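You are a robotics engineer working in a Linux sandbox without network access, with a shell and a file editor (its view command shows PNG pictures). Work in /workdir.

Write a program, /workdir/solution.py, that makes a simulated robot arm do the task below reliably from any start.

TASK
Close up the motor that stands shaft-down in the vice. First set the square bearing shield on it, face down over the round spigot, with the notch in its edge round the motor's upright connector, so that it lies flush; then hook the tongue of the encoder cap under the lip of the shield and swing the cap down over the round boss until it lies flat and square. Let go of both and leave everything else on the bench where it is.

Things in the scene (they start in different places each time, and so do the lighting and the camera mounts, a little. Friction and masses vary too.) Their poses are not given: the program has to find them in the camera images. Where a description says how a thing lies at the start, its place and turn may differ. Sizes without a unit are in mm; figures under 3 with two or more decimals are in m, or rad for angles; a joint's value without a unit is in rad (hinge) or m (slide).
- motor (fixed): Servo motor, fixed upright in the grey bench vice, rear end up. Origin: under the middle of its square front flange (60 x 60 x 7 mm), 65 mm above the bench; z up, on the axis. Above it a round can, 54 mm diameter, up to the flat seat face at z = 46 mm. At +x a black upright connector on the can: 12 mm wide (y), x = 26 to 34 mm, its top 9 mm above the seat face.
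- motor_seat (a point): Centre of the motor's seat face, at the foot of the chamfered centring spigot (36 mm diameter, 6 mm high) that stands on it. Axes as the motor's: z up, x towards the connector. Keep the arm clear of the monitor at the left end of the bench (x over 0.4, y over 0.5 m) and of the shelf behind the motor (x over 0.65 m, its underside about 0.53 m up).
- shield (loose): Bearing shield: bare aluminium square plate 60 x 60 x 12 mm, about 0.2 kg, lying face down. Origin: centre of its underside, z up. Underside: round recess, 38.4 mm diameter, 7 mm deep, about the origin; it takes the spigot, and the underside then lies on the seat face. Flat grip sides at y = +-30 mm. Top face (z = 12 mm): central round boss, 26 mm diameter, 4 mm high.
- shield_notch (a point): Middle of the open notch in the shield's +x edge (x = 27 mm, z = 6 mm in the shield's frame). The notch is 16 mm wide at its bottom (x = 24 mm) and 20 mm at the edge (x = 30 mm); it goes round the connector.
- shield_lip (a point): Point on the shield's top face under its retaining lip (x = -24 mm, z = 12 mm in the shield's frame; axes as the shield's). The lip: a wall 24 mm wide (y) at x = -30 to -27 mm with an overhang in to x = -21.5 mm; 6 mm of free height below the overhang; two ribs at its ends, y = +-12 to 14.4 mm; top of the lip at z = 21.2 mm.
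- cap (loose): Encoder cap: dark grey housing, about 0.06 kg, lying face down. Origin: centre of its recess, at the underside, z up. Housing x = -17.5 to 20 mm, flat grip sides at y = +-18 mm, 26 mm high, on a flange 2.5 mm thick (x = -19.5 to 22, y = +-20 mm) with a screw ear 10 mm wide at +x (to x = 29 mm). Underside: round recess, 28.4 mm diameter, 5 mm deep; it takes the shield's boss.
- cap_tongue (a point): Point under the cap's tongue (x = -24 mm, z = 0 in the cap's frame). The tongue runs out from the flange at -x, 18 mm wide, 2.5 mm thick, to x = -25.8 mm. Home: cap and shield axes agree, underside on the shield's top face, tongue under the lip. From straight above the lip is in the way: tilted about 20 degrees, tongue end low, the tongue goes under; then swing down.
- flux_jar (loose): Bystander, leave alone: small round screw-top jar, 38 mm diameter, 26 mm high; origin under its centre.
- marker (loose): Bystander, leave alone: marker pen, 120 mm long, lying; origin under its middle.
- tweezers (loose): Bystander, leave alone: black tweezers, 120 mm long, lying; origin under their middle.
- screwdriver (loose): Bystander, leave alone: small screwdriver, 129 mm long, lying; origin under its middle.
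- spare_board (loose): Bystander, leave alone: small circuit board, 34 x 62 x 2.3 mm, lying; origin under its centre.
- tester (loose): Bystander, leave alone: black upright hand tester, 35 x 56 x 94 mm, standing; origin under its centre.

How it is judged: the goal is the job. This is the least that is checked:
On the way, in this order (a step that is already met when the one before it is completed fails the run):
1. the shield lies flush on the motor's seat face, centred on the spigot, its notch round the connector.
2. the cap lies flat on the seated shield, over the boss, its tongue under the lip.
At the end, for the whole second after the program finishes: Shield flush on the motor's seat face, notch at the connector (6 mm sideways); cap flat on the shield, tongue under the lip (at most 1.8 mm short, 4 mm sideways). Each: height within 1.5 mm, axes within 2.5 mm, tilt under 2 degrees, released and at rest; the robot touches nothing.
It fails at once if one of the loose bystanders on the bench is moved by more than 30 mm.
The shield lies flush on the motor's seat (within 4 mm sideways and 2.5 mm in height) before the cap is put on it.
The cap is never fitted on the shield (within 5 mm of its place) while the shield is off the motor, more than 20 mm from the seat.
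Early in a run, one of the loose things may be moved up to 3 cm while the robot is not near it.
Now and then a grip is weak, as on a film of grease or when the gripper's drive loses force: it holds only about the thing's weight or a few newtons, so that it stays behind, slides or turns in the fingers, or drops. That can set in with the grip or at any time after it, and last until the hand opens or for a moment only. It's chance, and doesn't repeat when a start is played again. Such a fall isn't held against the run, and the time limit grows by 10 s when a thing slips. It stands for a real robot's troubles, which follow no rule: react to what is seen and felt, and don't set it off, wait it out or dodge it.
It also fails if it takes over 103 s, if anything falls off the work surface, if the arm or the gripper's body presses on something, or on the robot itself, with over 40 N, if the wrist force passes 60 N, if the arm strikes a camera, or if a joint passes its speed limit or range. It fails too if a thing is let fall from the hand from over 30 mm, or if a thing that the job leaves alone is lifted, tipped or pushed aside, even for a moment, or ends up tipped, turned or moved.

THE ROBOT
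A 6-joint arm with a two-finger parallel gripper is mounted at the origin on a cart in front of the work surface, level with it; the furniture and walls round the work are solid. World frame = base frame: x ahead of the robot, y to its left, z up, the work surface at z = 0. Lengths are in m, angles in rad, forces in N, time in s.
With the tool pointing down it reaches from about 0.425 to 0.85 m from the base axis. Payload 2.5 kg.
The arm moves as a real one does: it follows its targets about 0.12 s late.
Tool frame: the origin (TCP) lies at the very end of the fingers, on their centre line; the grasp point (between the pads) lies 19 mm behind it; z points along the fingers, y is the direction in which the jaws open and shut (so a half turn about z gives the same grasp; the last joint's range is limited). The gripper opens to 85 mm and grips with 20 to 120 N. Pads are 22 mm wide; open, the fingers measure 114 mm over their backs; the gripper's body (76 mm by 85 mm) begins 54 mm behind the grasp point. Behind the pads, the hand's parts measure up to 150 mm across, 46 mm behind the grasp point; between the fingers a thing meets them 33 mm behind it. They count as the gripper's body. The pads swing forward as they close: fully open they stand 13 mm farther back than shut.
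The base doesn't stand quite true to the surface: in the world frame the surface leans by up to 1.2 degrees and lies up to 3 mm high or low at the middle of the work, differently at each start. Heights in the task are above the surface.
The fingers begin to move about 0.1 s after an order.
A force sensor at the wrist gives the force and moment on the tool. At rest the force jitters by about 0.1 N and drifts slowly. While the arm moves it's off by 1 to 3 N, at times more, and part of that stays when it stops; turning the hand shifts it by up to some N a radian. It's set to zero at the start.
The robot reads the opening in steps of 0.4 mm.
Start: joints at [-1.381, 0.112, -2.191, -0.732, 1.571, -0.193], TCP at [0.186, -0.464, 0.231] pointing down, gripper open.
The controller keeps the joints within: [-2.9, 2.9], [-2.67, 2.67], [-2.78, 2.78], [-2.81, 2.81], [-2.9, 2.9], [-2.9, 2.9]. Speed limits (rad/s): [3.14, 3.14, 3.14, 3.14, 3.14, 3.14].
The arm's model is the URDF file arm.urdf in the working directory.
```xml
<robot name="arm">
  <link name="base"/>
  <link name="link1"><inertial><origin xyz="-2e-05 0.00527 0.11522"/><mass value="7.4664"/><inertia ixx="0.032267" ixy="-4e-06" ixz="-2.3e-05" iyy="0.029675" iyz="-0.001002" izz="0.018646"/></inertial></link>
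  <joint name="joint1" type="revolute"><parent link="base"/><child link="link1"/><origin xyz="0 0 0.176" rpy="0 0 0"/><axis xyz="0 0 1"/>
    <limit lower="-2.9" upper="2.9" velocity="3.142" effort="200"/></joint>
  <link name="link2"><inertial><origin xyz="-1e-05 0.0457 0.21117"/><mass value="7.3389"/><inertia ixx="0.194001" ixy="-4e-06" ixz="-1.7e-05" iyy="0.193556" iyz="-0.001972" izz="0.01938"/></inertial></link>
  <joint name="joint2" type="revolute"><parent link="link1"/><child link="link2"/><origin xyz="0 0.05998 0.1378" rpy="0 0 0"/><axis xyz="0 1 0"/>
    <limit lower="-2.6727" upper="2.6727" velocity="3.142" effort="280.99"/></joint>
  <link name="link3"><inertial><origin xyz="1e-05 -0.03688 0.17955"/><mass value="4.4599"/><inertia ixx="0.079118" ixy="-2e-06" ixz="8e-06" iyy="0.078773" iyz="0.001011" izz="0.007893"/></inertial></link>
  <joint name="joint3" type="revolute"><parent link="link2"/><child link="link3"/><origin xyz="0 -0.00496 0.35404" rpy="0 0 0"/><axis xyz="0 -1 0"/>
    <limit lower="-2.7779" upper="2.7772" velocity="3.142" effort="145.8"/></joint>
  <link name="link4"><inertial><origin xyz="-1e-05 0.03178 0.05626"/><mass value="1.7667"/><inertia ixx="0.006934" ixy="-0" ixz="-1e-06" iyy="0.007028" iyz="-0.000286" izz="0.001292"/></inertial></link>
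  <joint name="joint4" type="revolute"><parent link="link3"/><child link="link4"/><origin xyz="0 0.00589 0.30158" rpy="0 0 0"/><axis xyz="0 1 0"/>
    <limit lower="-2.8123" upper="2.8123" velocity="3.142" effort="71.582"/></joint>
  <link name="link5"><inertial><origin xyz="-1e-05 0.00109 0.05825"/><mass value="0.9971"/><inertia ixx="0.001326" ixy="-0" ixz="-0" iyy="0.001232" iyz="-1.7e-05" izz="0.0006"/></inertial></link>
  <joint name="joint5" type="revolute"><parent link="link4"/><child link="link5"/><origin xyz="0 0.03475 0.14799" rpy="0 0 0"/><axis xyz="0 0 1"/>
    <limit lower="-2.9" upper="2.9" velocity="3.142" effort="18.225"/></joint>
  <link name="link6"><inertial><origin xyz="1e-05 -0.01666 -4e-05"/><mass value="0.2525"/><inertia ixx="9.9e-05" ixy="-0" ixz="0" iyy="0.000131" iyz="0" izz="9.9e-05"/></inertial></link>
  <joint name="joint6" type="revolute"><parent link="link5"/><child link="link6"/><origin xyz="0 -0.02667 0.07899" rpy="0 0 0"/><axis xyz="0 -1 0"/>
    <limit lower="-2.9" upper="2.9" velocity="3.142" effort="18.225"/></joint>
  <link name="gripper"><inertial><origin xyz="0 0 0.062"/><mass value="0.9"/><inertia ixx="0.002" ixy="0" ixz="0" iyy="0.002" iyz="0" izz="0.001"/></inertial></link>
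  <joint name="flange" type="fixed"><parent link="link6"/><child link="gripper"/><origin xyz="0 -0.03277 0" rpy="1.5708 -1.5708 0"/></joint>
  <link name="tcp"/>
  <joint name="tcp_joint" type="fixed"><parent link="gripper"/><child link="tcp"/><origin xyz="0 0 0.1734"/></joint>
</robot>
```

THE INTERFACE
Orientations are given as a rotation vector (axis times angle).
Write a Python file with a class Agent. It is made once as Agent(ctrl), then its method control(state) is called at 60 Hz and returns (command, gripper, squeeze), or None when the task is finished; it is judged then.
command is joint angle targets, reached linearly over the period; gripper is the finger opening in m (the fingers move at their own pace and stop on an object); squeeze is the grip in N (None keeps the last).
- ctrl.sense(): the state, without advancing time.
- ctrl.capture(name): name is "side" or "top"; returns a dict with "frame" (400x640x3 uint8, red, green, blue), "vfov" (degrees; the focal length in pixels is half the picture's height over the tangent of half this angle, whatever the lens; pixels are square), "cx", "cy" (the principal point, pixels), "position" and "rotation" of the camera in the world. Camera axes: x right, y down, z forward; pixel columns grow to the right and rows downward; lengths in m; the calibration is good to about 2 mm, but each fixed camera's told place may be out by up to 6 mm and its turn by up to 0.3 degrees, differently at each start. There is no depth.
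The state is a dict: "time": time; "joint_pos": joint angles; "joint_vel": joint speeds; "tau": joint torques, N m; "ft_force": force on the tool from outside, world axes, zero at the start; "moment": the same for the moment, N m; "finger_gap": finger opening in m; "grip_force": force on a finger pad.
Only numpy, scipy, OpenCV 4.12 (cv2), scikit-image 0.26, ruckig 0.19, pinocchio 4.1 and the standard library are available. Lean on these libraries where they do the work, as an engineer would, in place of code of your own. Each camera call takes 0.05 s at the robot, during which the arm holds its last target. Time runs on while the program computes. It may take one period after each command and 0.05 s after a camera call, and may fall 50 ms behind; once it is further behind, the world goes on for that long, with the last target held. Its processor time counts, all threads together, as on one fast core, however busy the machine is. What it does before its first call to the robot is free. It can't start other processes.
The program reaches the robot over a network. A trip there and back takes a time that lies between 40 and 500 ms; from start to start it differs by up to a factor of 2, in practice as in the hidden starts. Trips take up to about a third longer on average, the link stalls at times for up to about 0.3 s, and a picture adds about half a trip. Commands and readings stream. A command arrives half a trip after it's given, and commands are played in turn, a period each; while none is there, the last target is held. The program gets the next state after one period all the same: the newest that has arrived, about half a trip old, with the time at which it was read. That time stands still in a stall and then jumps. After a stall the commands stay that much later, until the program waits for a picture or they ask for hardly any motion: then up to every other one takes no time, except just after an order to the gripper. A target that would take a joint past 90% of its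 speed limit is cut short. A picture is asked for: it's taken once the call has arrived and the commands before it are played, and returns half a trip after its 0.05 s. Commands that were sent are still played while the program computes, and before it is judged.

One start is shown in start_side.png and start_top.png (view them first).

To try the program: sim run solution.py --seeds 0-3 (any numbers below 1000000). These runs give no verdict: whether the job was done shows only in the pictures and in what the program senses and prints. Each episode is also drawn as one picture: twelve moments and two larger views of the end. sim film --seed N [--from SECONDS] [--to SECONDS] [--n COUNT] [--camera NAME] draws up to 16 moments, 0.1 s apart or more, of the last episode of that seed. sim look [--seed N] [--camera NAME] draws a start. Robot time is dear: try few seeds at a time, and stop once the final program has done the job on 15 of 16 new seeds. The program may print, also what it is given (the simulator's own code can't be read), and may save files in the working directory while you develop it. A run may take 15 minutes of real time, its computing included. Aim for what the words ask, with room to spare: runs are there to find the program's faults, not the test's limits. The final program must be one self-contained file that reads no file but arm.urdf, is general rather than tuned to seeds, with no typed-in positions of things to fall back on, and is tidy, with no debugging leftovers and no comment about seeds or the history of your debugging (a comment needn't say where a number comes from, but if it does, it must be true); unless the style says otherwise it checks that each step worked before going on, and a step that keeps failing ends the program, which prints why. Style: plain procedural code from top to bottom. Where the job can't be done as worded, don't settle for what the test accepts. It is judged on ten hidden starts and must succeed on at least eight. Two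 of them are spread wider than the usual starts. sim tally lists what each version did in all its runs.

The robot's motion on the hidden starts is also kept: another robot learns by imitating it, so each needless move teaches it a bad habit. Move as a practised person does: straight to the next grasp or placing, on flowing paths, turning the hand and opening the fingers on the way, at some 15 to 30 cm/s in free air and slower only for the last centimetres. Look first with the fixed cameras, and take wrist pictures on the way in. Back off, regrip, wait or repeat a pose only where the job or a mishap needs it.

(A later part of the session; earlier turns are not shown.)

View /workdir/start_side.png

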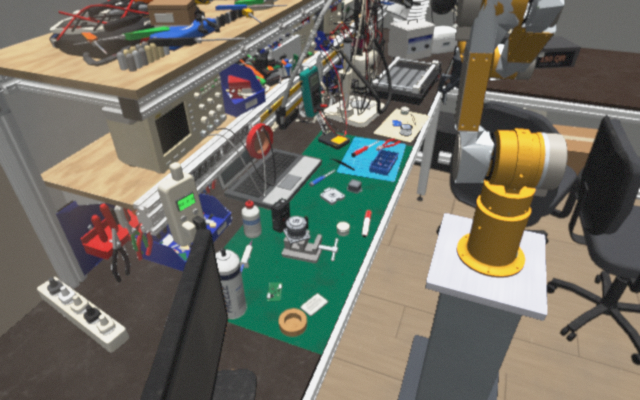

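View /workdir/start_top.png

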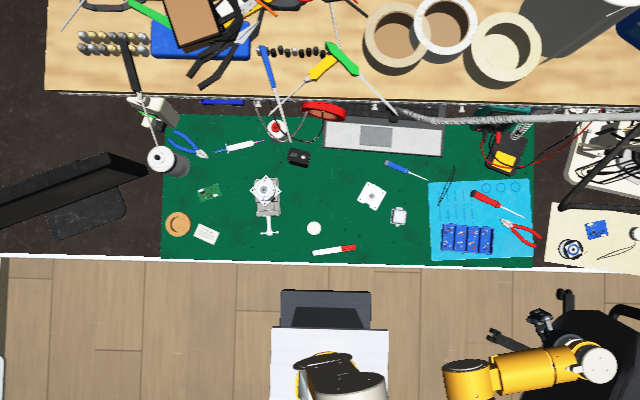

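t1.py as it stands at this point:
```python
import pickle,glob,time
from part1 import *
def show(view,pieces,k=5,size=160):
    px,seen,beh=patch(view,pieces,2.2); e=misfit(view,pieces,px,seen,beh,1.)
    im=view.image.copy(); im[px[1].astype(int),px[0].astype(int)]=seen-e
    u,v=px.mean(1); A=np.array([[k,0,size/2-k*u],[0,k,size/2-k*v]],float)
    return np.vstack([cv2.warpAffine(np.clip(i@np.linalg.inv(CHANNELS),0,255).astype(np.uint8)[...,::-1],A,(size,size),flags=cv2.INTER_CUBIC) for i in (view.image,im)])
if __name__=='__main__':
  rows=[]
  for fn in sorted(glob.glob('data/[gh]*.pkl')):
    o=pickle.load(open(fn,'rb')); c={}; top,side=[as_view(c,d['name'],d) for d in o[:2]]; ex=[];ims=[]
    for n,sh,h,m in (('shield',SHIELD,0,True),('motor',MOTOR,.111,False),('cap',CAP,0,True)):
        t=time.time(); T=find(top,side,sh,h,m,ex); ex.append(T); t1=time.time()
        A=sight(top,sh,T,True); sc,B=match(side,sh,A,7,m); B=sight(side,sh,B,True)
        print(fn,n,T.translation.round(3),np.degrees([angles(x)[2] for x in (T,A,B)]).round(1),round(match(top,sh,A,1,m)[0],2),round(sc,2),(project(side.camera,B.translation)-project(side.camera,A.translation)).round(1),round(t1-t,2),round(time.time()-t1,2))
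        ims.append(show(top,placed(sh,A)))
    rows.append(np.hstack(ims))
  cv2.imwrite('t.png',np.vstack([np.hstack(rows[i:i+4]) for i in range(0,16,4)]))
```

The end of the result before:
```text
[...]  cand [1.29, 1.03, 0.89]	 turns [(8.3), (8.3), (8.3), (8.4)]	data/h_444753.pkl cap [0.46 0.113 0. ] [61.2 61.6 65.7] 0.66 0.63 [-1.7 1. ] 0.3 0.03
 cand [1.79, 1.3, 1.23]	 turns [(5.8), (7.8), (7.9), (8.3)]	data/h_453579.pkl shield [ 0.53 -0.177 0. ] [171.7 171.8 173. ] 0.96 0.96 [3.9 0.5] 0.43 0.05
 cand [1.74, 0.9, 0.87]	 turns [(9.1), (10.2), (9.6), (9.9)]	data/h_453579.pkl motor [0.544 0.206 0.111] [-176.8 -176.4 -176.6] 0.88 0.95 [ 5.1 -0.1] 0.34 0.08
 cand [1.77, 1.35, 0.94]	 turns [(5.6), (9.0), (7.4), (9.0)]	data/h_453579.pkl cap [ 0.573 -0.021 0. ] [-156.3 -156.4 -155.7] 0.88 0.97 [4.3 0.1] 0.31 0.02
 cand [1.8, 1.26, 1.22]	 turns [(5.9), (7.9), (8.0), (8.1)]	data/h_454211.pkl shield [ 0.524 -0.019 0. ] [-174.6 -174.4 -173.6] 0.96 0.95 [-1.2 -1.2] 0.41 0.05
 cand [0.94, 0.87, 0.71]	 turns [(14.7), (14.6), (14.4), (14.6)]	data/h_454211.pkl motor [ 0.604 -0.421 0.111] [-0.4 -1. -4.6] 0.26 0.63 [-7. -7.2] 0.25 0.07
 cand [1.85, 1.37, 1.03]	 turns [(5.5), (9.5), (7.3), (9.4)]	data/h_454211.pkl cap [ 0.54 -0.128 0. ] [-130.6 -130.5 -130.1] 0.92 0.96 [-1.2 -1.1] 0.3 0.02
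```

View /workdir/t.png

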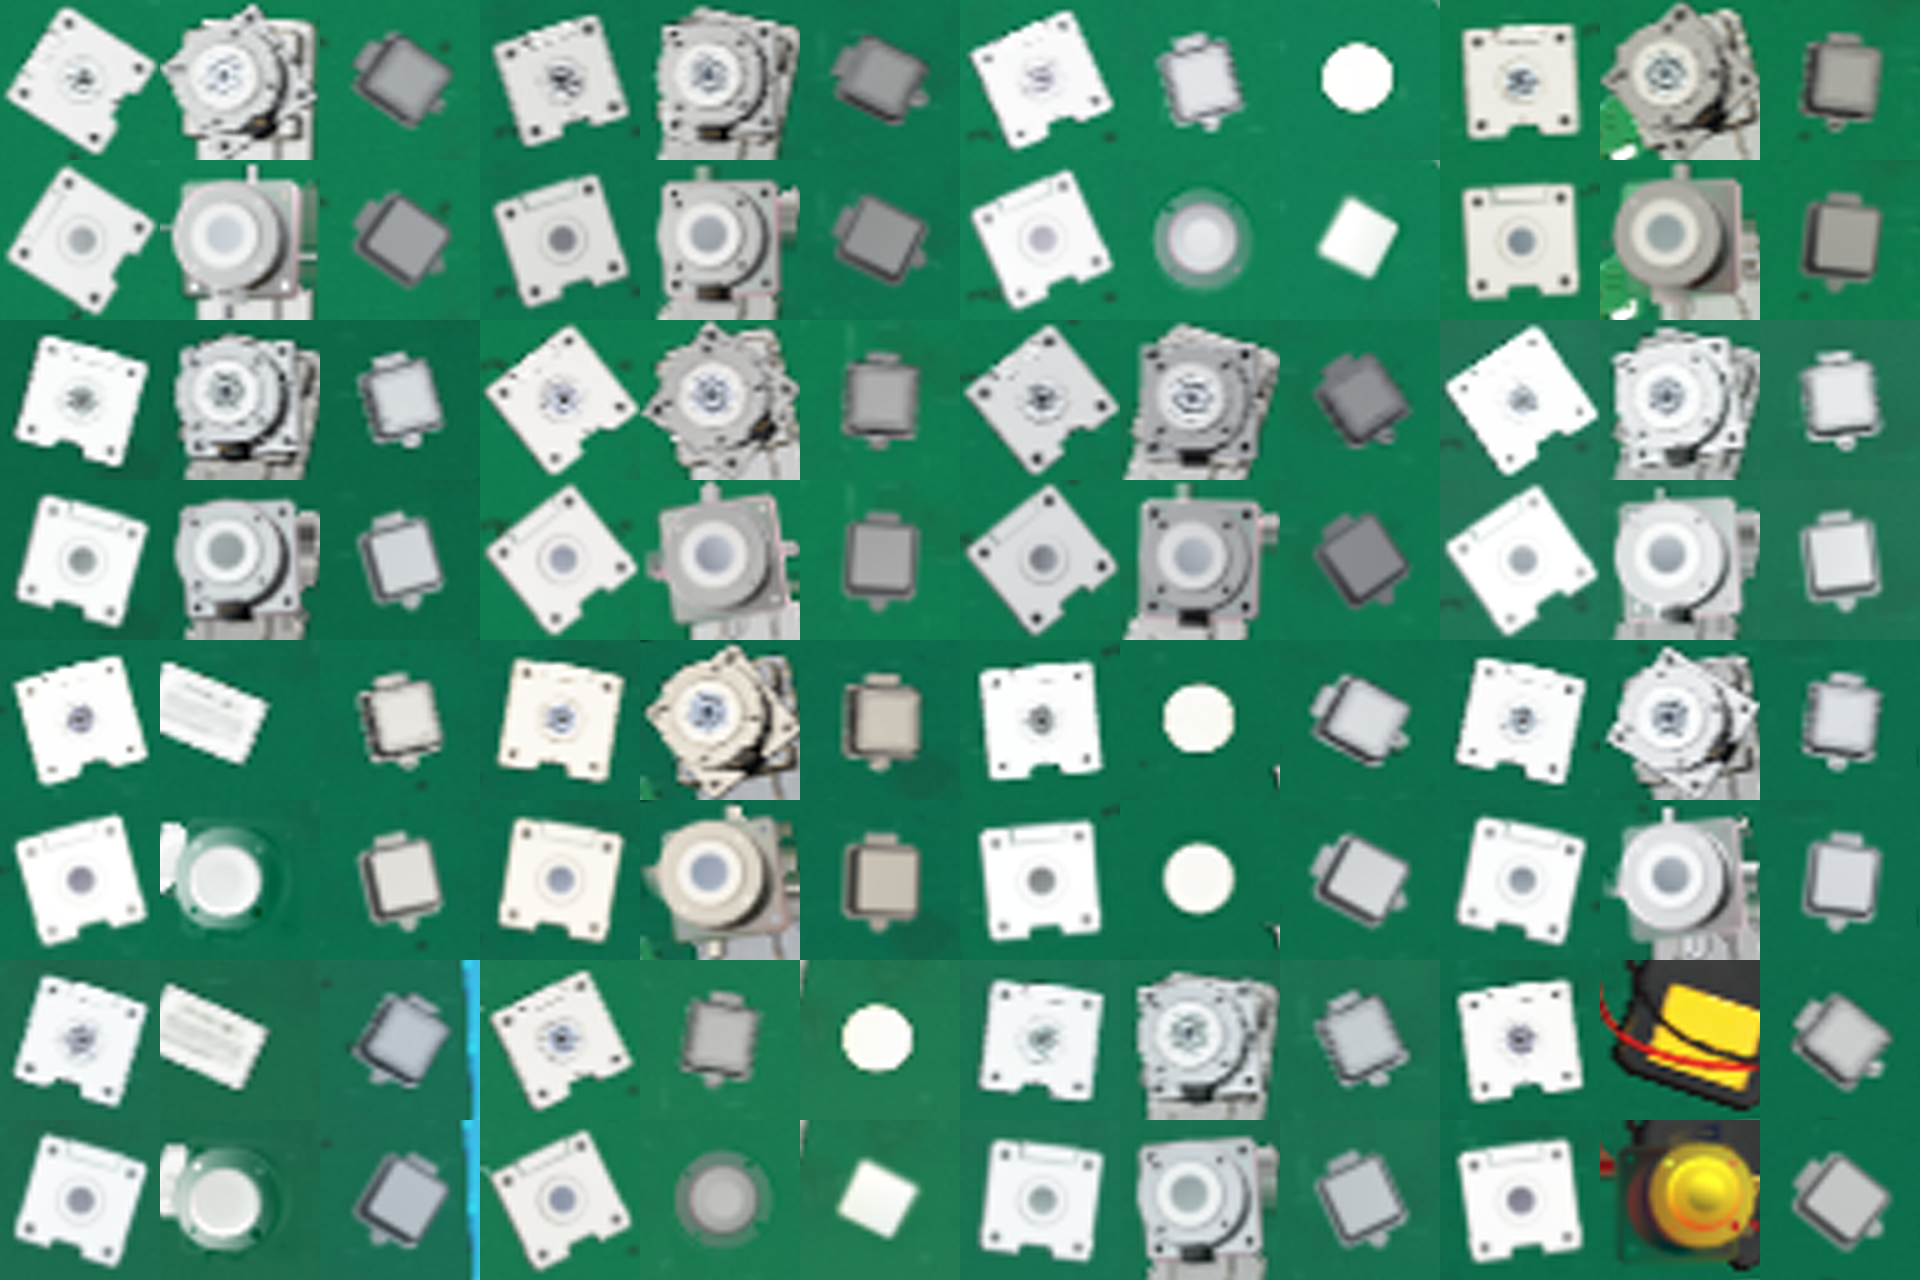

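```bash
cd /workdir; python3 - <<'E'
s=open('part1.py').read()
s=s[:s.index('def find(')]+'''def grey_spots(top, height, radius):
    """Centres of the colourless patches within the arm's reach that have about this inner radius."""
    colourless = np.hypot(top.image[..., 1], top.image[..., 2]) < 55
    room = ndimage.gaussian_filter(ndimage.distance_transform_edt(colourless), 1)
    bright = ndimage.uniform_filter(top.image[..., 0], 9) > 70
    for row, col in np.argwhere((room == ndimage.maximum_filter(room, 15)) & (room > 3) & bright):
        spot = on_level(top.camera, np.array([col, row]), height)
        size = room[row, col] * (top.camera.pose.translation[2] - height) / top.camera.focal
        if 0.35 < spot[0] < 0.68 and abs(spot[1]) < 0.46 and 0.7 * radius < size < 1.6 * radius:
            yield spot


def find(top, side, part, height):
    """Search for a part that stands level at about this height; None if there is none."""
    best, best_score = None, 1.4
    for spot in grey_spots(top, height, part.radius):
        score, T = max((match(top, part.shape, pose(*spot, yaw), part.reach, part.on_mat)
                        for yaw in np.radians(np.arange(0, 360, 18))), key=lambda m: m[0])
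        score += match(side, part.shape, T, 8, part.on_mat)[0]
        print('  ',round(score,2),end='')
        if score > best_score:
            best, best_score = T, score
    if best is None:
        return None
    turns = [fit([top], part.shape, best * pose(yaw=k * np.pi / 2), SLIDE_AND_TURN) for k in range(4)]
    print('   turns', [float(round(t[1], 1)) for t in turns],[round(match(top,part.shape,t[0],1,part.on_mat)[0],2) for t in turns],end=' ')
    return min(turns, key=lambda t: t[1])[0]
'''
open('part1.py','w').write(s)
s=open('t1.py').read()
s=s.replace("T=find(top,side,sh,h,m,ex)","T=find(top,side,SimpleNamespace(shape=sh,on_mat=m,radius=.02 if n=='cap' else .03,reach=3 if m else 12),h)").replace("print(fn,n,","print(n,")
open('t1.py','w').write(s)
E
OMP_NUM_THREADS=1 python3 t1.py | tr -s ' '
```

View /workdir/t.png

```text
 1.02 1.89 turns [5.2, 7.7, 8.1, 8.1] [0.98, 0.92, 0.9, 0.91] shield [ 0.466 -0.035 0. ] [-122.4 -122.4 -121.9] 0.98 0.97 [1.2 2.7] 0.35 0.06
 1.79 0.73 turns [8.9, 9.6, 9.3, 9.7] [0.89, 0.63, 0.71, 0.72] motor [0.524 0.277 0.111] [-145.6 -145.7 -145.6] 0.9 0.94 [2.3 1.9] 0.4 0.07
 0.89 1.02 1.92 1.41 0.99 1.12 turns [4.5, 8.5, 6.6, 8.6] [0.98, 0.78, 0.95, 0.78] cap [ 0.482 -0.171 0. ] [-125.3 -125.3 -125.1] 0.98 0.98 [1. 2.9] 0.35 0.02
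 1.88 1.08 turns [6.3, 8.2, 8.4, 9.0] [0.97, 0.91, 0.89, 0.9] shield [ 0.531 -0.152 0. ] [-164.3 -164.4 -164.2] 0.97 0.95 [-1.4 3.1] 0.28 0.05
 0.67 1.75 turns [9.6, 10.4, 10.1, 10.3] [0.89, 0.71, 0.64, 0.76] motor [0.498 0.218 0.111] [179.7 179.6 178.7] 0.89 0.91 [-1.1 1.7] 0.39 0.07
 1.07 1.86 0.95 1.1 1.37 turns [7.0, 8.8, 5.3, 8.7] [0.93, 0.76, 0.97, 0.75] cap [ 0.566 -0.023 0. ] [-118. -118. -117.9] 0.97 0.96 [-1.3 2.4] 0.34 0.02
 1.87 1.06 turns [6.0, 7.9, 8.0, 8.4] [0.98, 0.9, 0.9, 0.91] shield [ 0.529 -0.163 0. ] [-157.5 -157.4 -158.4] 0.98 0.97 [-0.3 -0. ] 0.32 0.05
 0.76 1.68 turns [9.6, 10.7, 10.4, 10.5] [0.83, 0.66, 0.62, 0.73] motor [0.433 0.234 0.111] [-159.3 -158.9 -161.2] 0.84 0.95 [-0.7 1. ] 0.47 0.09
 0.94 1.02 1.0 1.82 1.44 1.44 1.44 1.44 1.11 turns [6.1, 10.1, 7.9, 9.8] [0.92, 0.73, 0.88, 0.73] cap [ 0.473 -0.023 0. ] [-165.8 -165.9 -167.4] 0.92 0.95 [-0.5 0.3] 0.55 0.03
 1.04 1.93 turns [6.2, 8.4, 8.5, 8.7] [0.98, 0.89, 0.88, 0.89] shield [ 0.468 -0.073 0. ] [-178.3 -178.2 -177.7] 0.98 0.97 [ 0.2 -1.8] 0.27 0.05
 1.67 0.93 turns [8.5, 9.0, 9.0, 9.1] [0.91, 0.64, 0.75, 0.7] motor [0.55 0.287 0.111] [-136.7 -136.4 -136.6] 0.91 0.93 [ 0.4 -1.9] 0.47 0.09
 0.91 1.86 1.06 1.43 1.11 turns [5.3, 9.0, 6.9, 9.0] [0.97, 0.78, 0.93, 0.79] cap [ 0.559 -0.193 0. ] [172.6 172.6 173.5] 0.97 0.93 [ 0.4 -1.4] 0.33 0.02
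 0.99 1.84 turns [5.8, 7.8, 7.8, 8.4] [0.95, 0.88, 0.87, 0.88] shield [ 0.446 -0.18 0. ] [165.3 165.5 165.9] 0.95 0.96 [-1.1 -1.6] 0.3 0.05
 1.72 0.78 turns [9.1, 9.9, 9.6, 9.6] [0.88, 0.69, 0.75, 0.79] motor [0.542 0.287 0.111] [-175. -174.6 -175.6] 0.89 0.95 [-0.4 -0.5] 0.44 0.08
 0.82 0.92 1.83 0.86 1.43 1.06 turns [5.8, 10.0, 7.3, 9.9] [0.87, 0.69, 0.83, 0.7] cap [ 0.505 -0.104 0. ] [-162.9 -163. -163.3] 0.87 0.96 [-0.9 -1.6] 0.4 0.03
 1.07 1.95 turns [5.9, 7.8, 8.4, 8.8] [0.98, 0.91, 0.9, 0.91] shield [ 0.477 -0.154 0. ] [-143.4 -143.3 -143.4] 0.98 0.97 [-1.5 -1. ] 0.31 0.06
 1.76 0.92 turns [8.3, 9.0, 8.7, 9.0] [0.89, 0.58, 0.69, 0.65] motor [0.493 0.183 0.111] [-126.8 -126.9 -126.4] 0.89 0.93 [-1.4 -0.8] 0.42 0.09
 0.93 0.9 1.71 1.02 1.34 1.11 turns [5.8, 9.2, 7.5, 9.4] [0.96, 0.77, 0.92, 0.77] cap [ 0.546 -0.003 0. ] [175.5 175.4 173.9] 0.96 0.81 [-1.5 -0.9] 0.44 0.03
 1.88 1.18 turns [5.8, 8.0, 8.3, 8.8] [0.98, 0.91, 0.9, 0.91] shield [ 0.48 -0.164 0. ] [-141. -140.9 -141.3] 0.98 0.96 [-5.4 -0.8] 0.33 0.05
 0.79 1.62 turns [10.0, 10.5, 10.4, 10.6] [0.84, 0.63, 0.47, 0.69] motor [0.456 0.152 0.111] [-179.9 -180. 179.6] 0.84 0.86 [-5.9 -0.1] 0.43 0.07
 0.69 1.02 1.93 1.0 1.19 1.06 turns [4.9, 8.0, 6.6, 8.2] [0.98, 0.78, 0.94, 0.79] cap [ 0.563 -0.055 0. ] [-144.9 -144.9 -145.6] 0.98 0.96 [-5.5 -0.8] 0.37 0.02
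 0.51 1.88 1.03 turns [5.5, 7.3, 7.5, 7.9] [0.96, 0.89, 0.88, 0.89] shield [ 0.522 -0.159 0. ] [-146.5 -146.7 -146.8] 0.96 0.95 [0.7 2.6] 0.48 0.07
 1.08 0.85 1.62 turns [8.4, 9.3, 9.5, 9.5] [0.85, 0.6, 0.65, 0.73] motor [0.488 0.213 0.111] [-169.6 -170. -171.9] 0.85 0.95 [0.7 1.5] 0.59 0.09
 0.96 0.96 1.75 0.88 1.41 1.04 turns [6.8, 9.2, 8.2, 9.2] [0.84, 0.69, 0.81, 0.7] cap [ 0.578 -0.016 0. ] [-173.3 -173. -173.8] 0.84 0.97 [0.6 2.1] 0.55 0.05
 1.07 1.75 turns [5.9, 7.6, 7.9, 7.8] [0.96, 0.89, 0.88, 0.89] shield [ 0.492 -0.01 0. ] [-166. -166.2 -166.1] 0.96 0.87 [-0.3 1.1] 0.52 0.09
 1.62 0.81 turns [9.9, 11.0, 10.5, 10.5] [0.8, 0.52, 0.69, 0.66] motor [0.569 0.21 0.111] [-175.2 -174.4 -173.8] 0.82 0.95 [-0.1 0.3] 0.79 0.14
 0.9 1.78 0.88 1.33 1.05 turns [7.0, 10.3, 8.5, 10.2] [0.89, 0.72, 0.85, 0.73] cap [ 0.568 -0.168 0. ] [-169. -169.1 -170. ] 0.89 0.93 [-0.6 1.5] 0.56 0.05
 0.48 1.09 1.78 turns [6.1, 8.2, 8.4, 8.4] [0.96, 0.88, 0.87, 0.88] shield [ 0.529 -0.016 0. ] [168.7 168.9 169.7] 0.96 0.94 [ 0.4 -0.4] 0.67 0.11
 1.77 0.71 turns [8.7, 9.5, 9.3, 9.3] [0.88, 0.64, 0.76, 0.76] motor [0.553 0.292 0.111] [-143.2 -143.1 -144.4] 0.88 0.92 [ 0.7 -0.1] 0.67 0.14
 0.98 0.95 0.93 1.38 1.83 1.04 turns [5.7, 9.9, 7.2, 9.9] [0.92, 0.76, 0.89, 0.76] cap [ 0.44 -0.194 0. ] [176.3 176.1 173.9] 0.92 0.94 [ 0.7 -1.1] 0.62 0.04
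 0.39 0.89 1.82 turns [6.1, 7.9, 8.0, 8.0] [0.96, 0.88, 0.87, 0.88] shield [ 0.461 -0.083 0. ] [-175.9 -175.9 -175.9] 0.96 0.94 [-0.8 1.7] 0.66 0.09
 1.74 0.8 turns [9.1, 9.7, 9.4, 9.2] [0.84, 0.6, 0.73, 0.72] motor [0.518 0.291 0.111] [-144.3 -144.3 -144.3] 0.84 0.94 [-1.2 -0.2] 0.68 0.13
 0.85 0.92 1.78 0.87 1.39 0.98 turns [6.2, 9.9, 7.8, 9.7] [0.89, 0.7, 0.86, 0.71] cap [ 0.514 -0.176 0. ] [-119. -118.9 -120.8] 0.89 0.93 [-0.5 1.7] 0.62 0.05
 1.74 1.04 turns [6.0, 8.1, 8.2, 8.4] [0.96, 0.88, 0.87, 0.88] shield [ 0.516 -0.15 0. ] [167.9 168.1 170.7] 0.96 0.89 [-0. 2.8] 0.52 0.09
 0.8 1.64 turns [8.4, 9.1, 8.8, 9.1] [0.85, 0.59, 0.72, 0.69] motor [0.493 0.26 0.111] [-122.2 -122.1 -121. ] 0.85 0.95 [1.2 3.9] 0.72 0.12
 0.99 1.66 0.79 1.39 1.06 1.06 turns [6.3, 10.1, 7.9, 10.2] [0.88, 0.7, 0.85, 0.7] cap [ 0.518 -0.07 0. ] [173.9 173.6 174.5] 0.88 0.8 [0.8 2.2] 0.64 0.06
 1.87 1.09 turns [5.6, 7.7, 8.0, 7.8] [0.95, 0.87, 0.87, 0.88] shield [ 0.525 -0.049 0. ] [164.6 164.8 165. ] 0.95 0.96 [-0.6 -0.1] 0.52 0.09
 1.13 0.83 1.69 turns [8.9, 9.5, 9.3, 9.4] [0.85, 0.63, 0.64, 0.74] motor [0.474 0.192 0.111] [-159.6 -159.1 -161.5] 0.84 0.95 [-1. -0.6] 0.66 0.08
 0.9 0.86 1.59 1.41 1.04 turns [4.8, 8.4, 6.6, 8.4] [0.89, 0.73, 0.86, 0.73] cap [ 0.503 -0.226 0. ] [150.5 150.5 148.1] 0.89 0.74 [-0.2 0.5] 0.36 0.02
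 0.61 1.83 0.98 turns [6.0, 8.0, 8.2, 8.6] [0.97, 0.91, 0.89, 0.91] shield [ 0.56 -0.138 0. ] [-156.2 -156.1 -156.2] 0.97 0.96 [-0.7 1.9] 0.38 0.05
 0.87 1.74 turns [8.6, 8.9, 8.8, 9.2] [0.87, 0.59, 0.71, 0.65] motor [0.553 0.174 0.111] [-146.2 -146.3 -146.5] 0.87 0.92 [-0.6 1.6] 0.39 0.07
 0.82 0.73 0.95 1.84 1.3 1.03 turns [5.5, 9.2, 7.3, 9.1] [0.94, 0.74, 0.9, 0.74] cap [ 0.49 -0.026 0. ] [169.1 169.1 170.7] 0.94 0.96 [-0.7 1.5] 0.39 0.02
 1.05 1.76 turns [5.7, 7.7, 8.1, 8.4] [0.96, 0.88, 0.87, 0.88] shield [ 0.53 -0.177 0. ] [172. 171.8 173. ] 0.96 0.96 [3.9 0.5] 0.33 0.06
 0.96 1.73 0.58 turns [9.1, 10.2, 9.6, 9.9] [0.88, 0.67, 0.67, 0.75] motor [0.544 0.206 0.111] [-176.8 -176.4 -176.6] 0.88 0.95 [ 5.1 -0.1] 0.52 0.07
 0.74 1.79 0.93 1.38 0.94 turns [5.7, 9.5, 7.3, 9.3] [0.88, 0.7, 0.85, 0.71] cap [ 0.573 -0.021 0. ] [-156.4 -156.4 -155.7] 0.88 0.97 [4.3 0.1] 0.33 0.02
 1.01 1.8 turns [5.9, 7.9, 8.0, 8.1] [0.96, 0.88, 0.87, 0.88] shield [ 0.524 -0.019 0. ] [-174.6 -174.4 -173.6] 0.96 0.95 [-1.2 -1.2] 0.3 0.05
 1.65 0.81 turns [10.0, 11.4, 10.2, 11.0] [0.8, 0.56, 0.6, 0.65] motor [0.534 0.201 0.111] [-177.4 -176.6 -175.7] 0.81 0.94 [-0.8 -1. ] 0.48 0.09
 1.85 0.87 1.38 1.06 turns [5.5, 9.2, 7.3, 9.2] [0.92, 0.72, 0.88, 0.74] cap [ 0.54 -0.128 0. ] [-130.5 -130.5 -130.1] 0.92 0.96 [-1.2 -1.1] 0.29 0.02
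```

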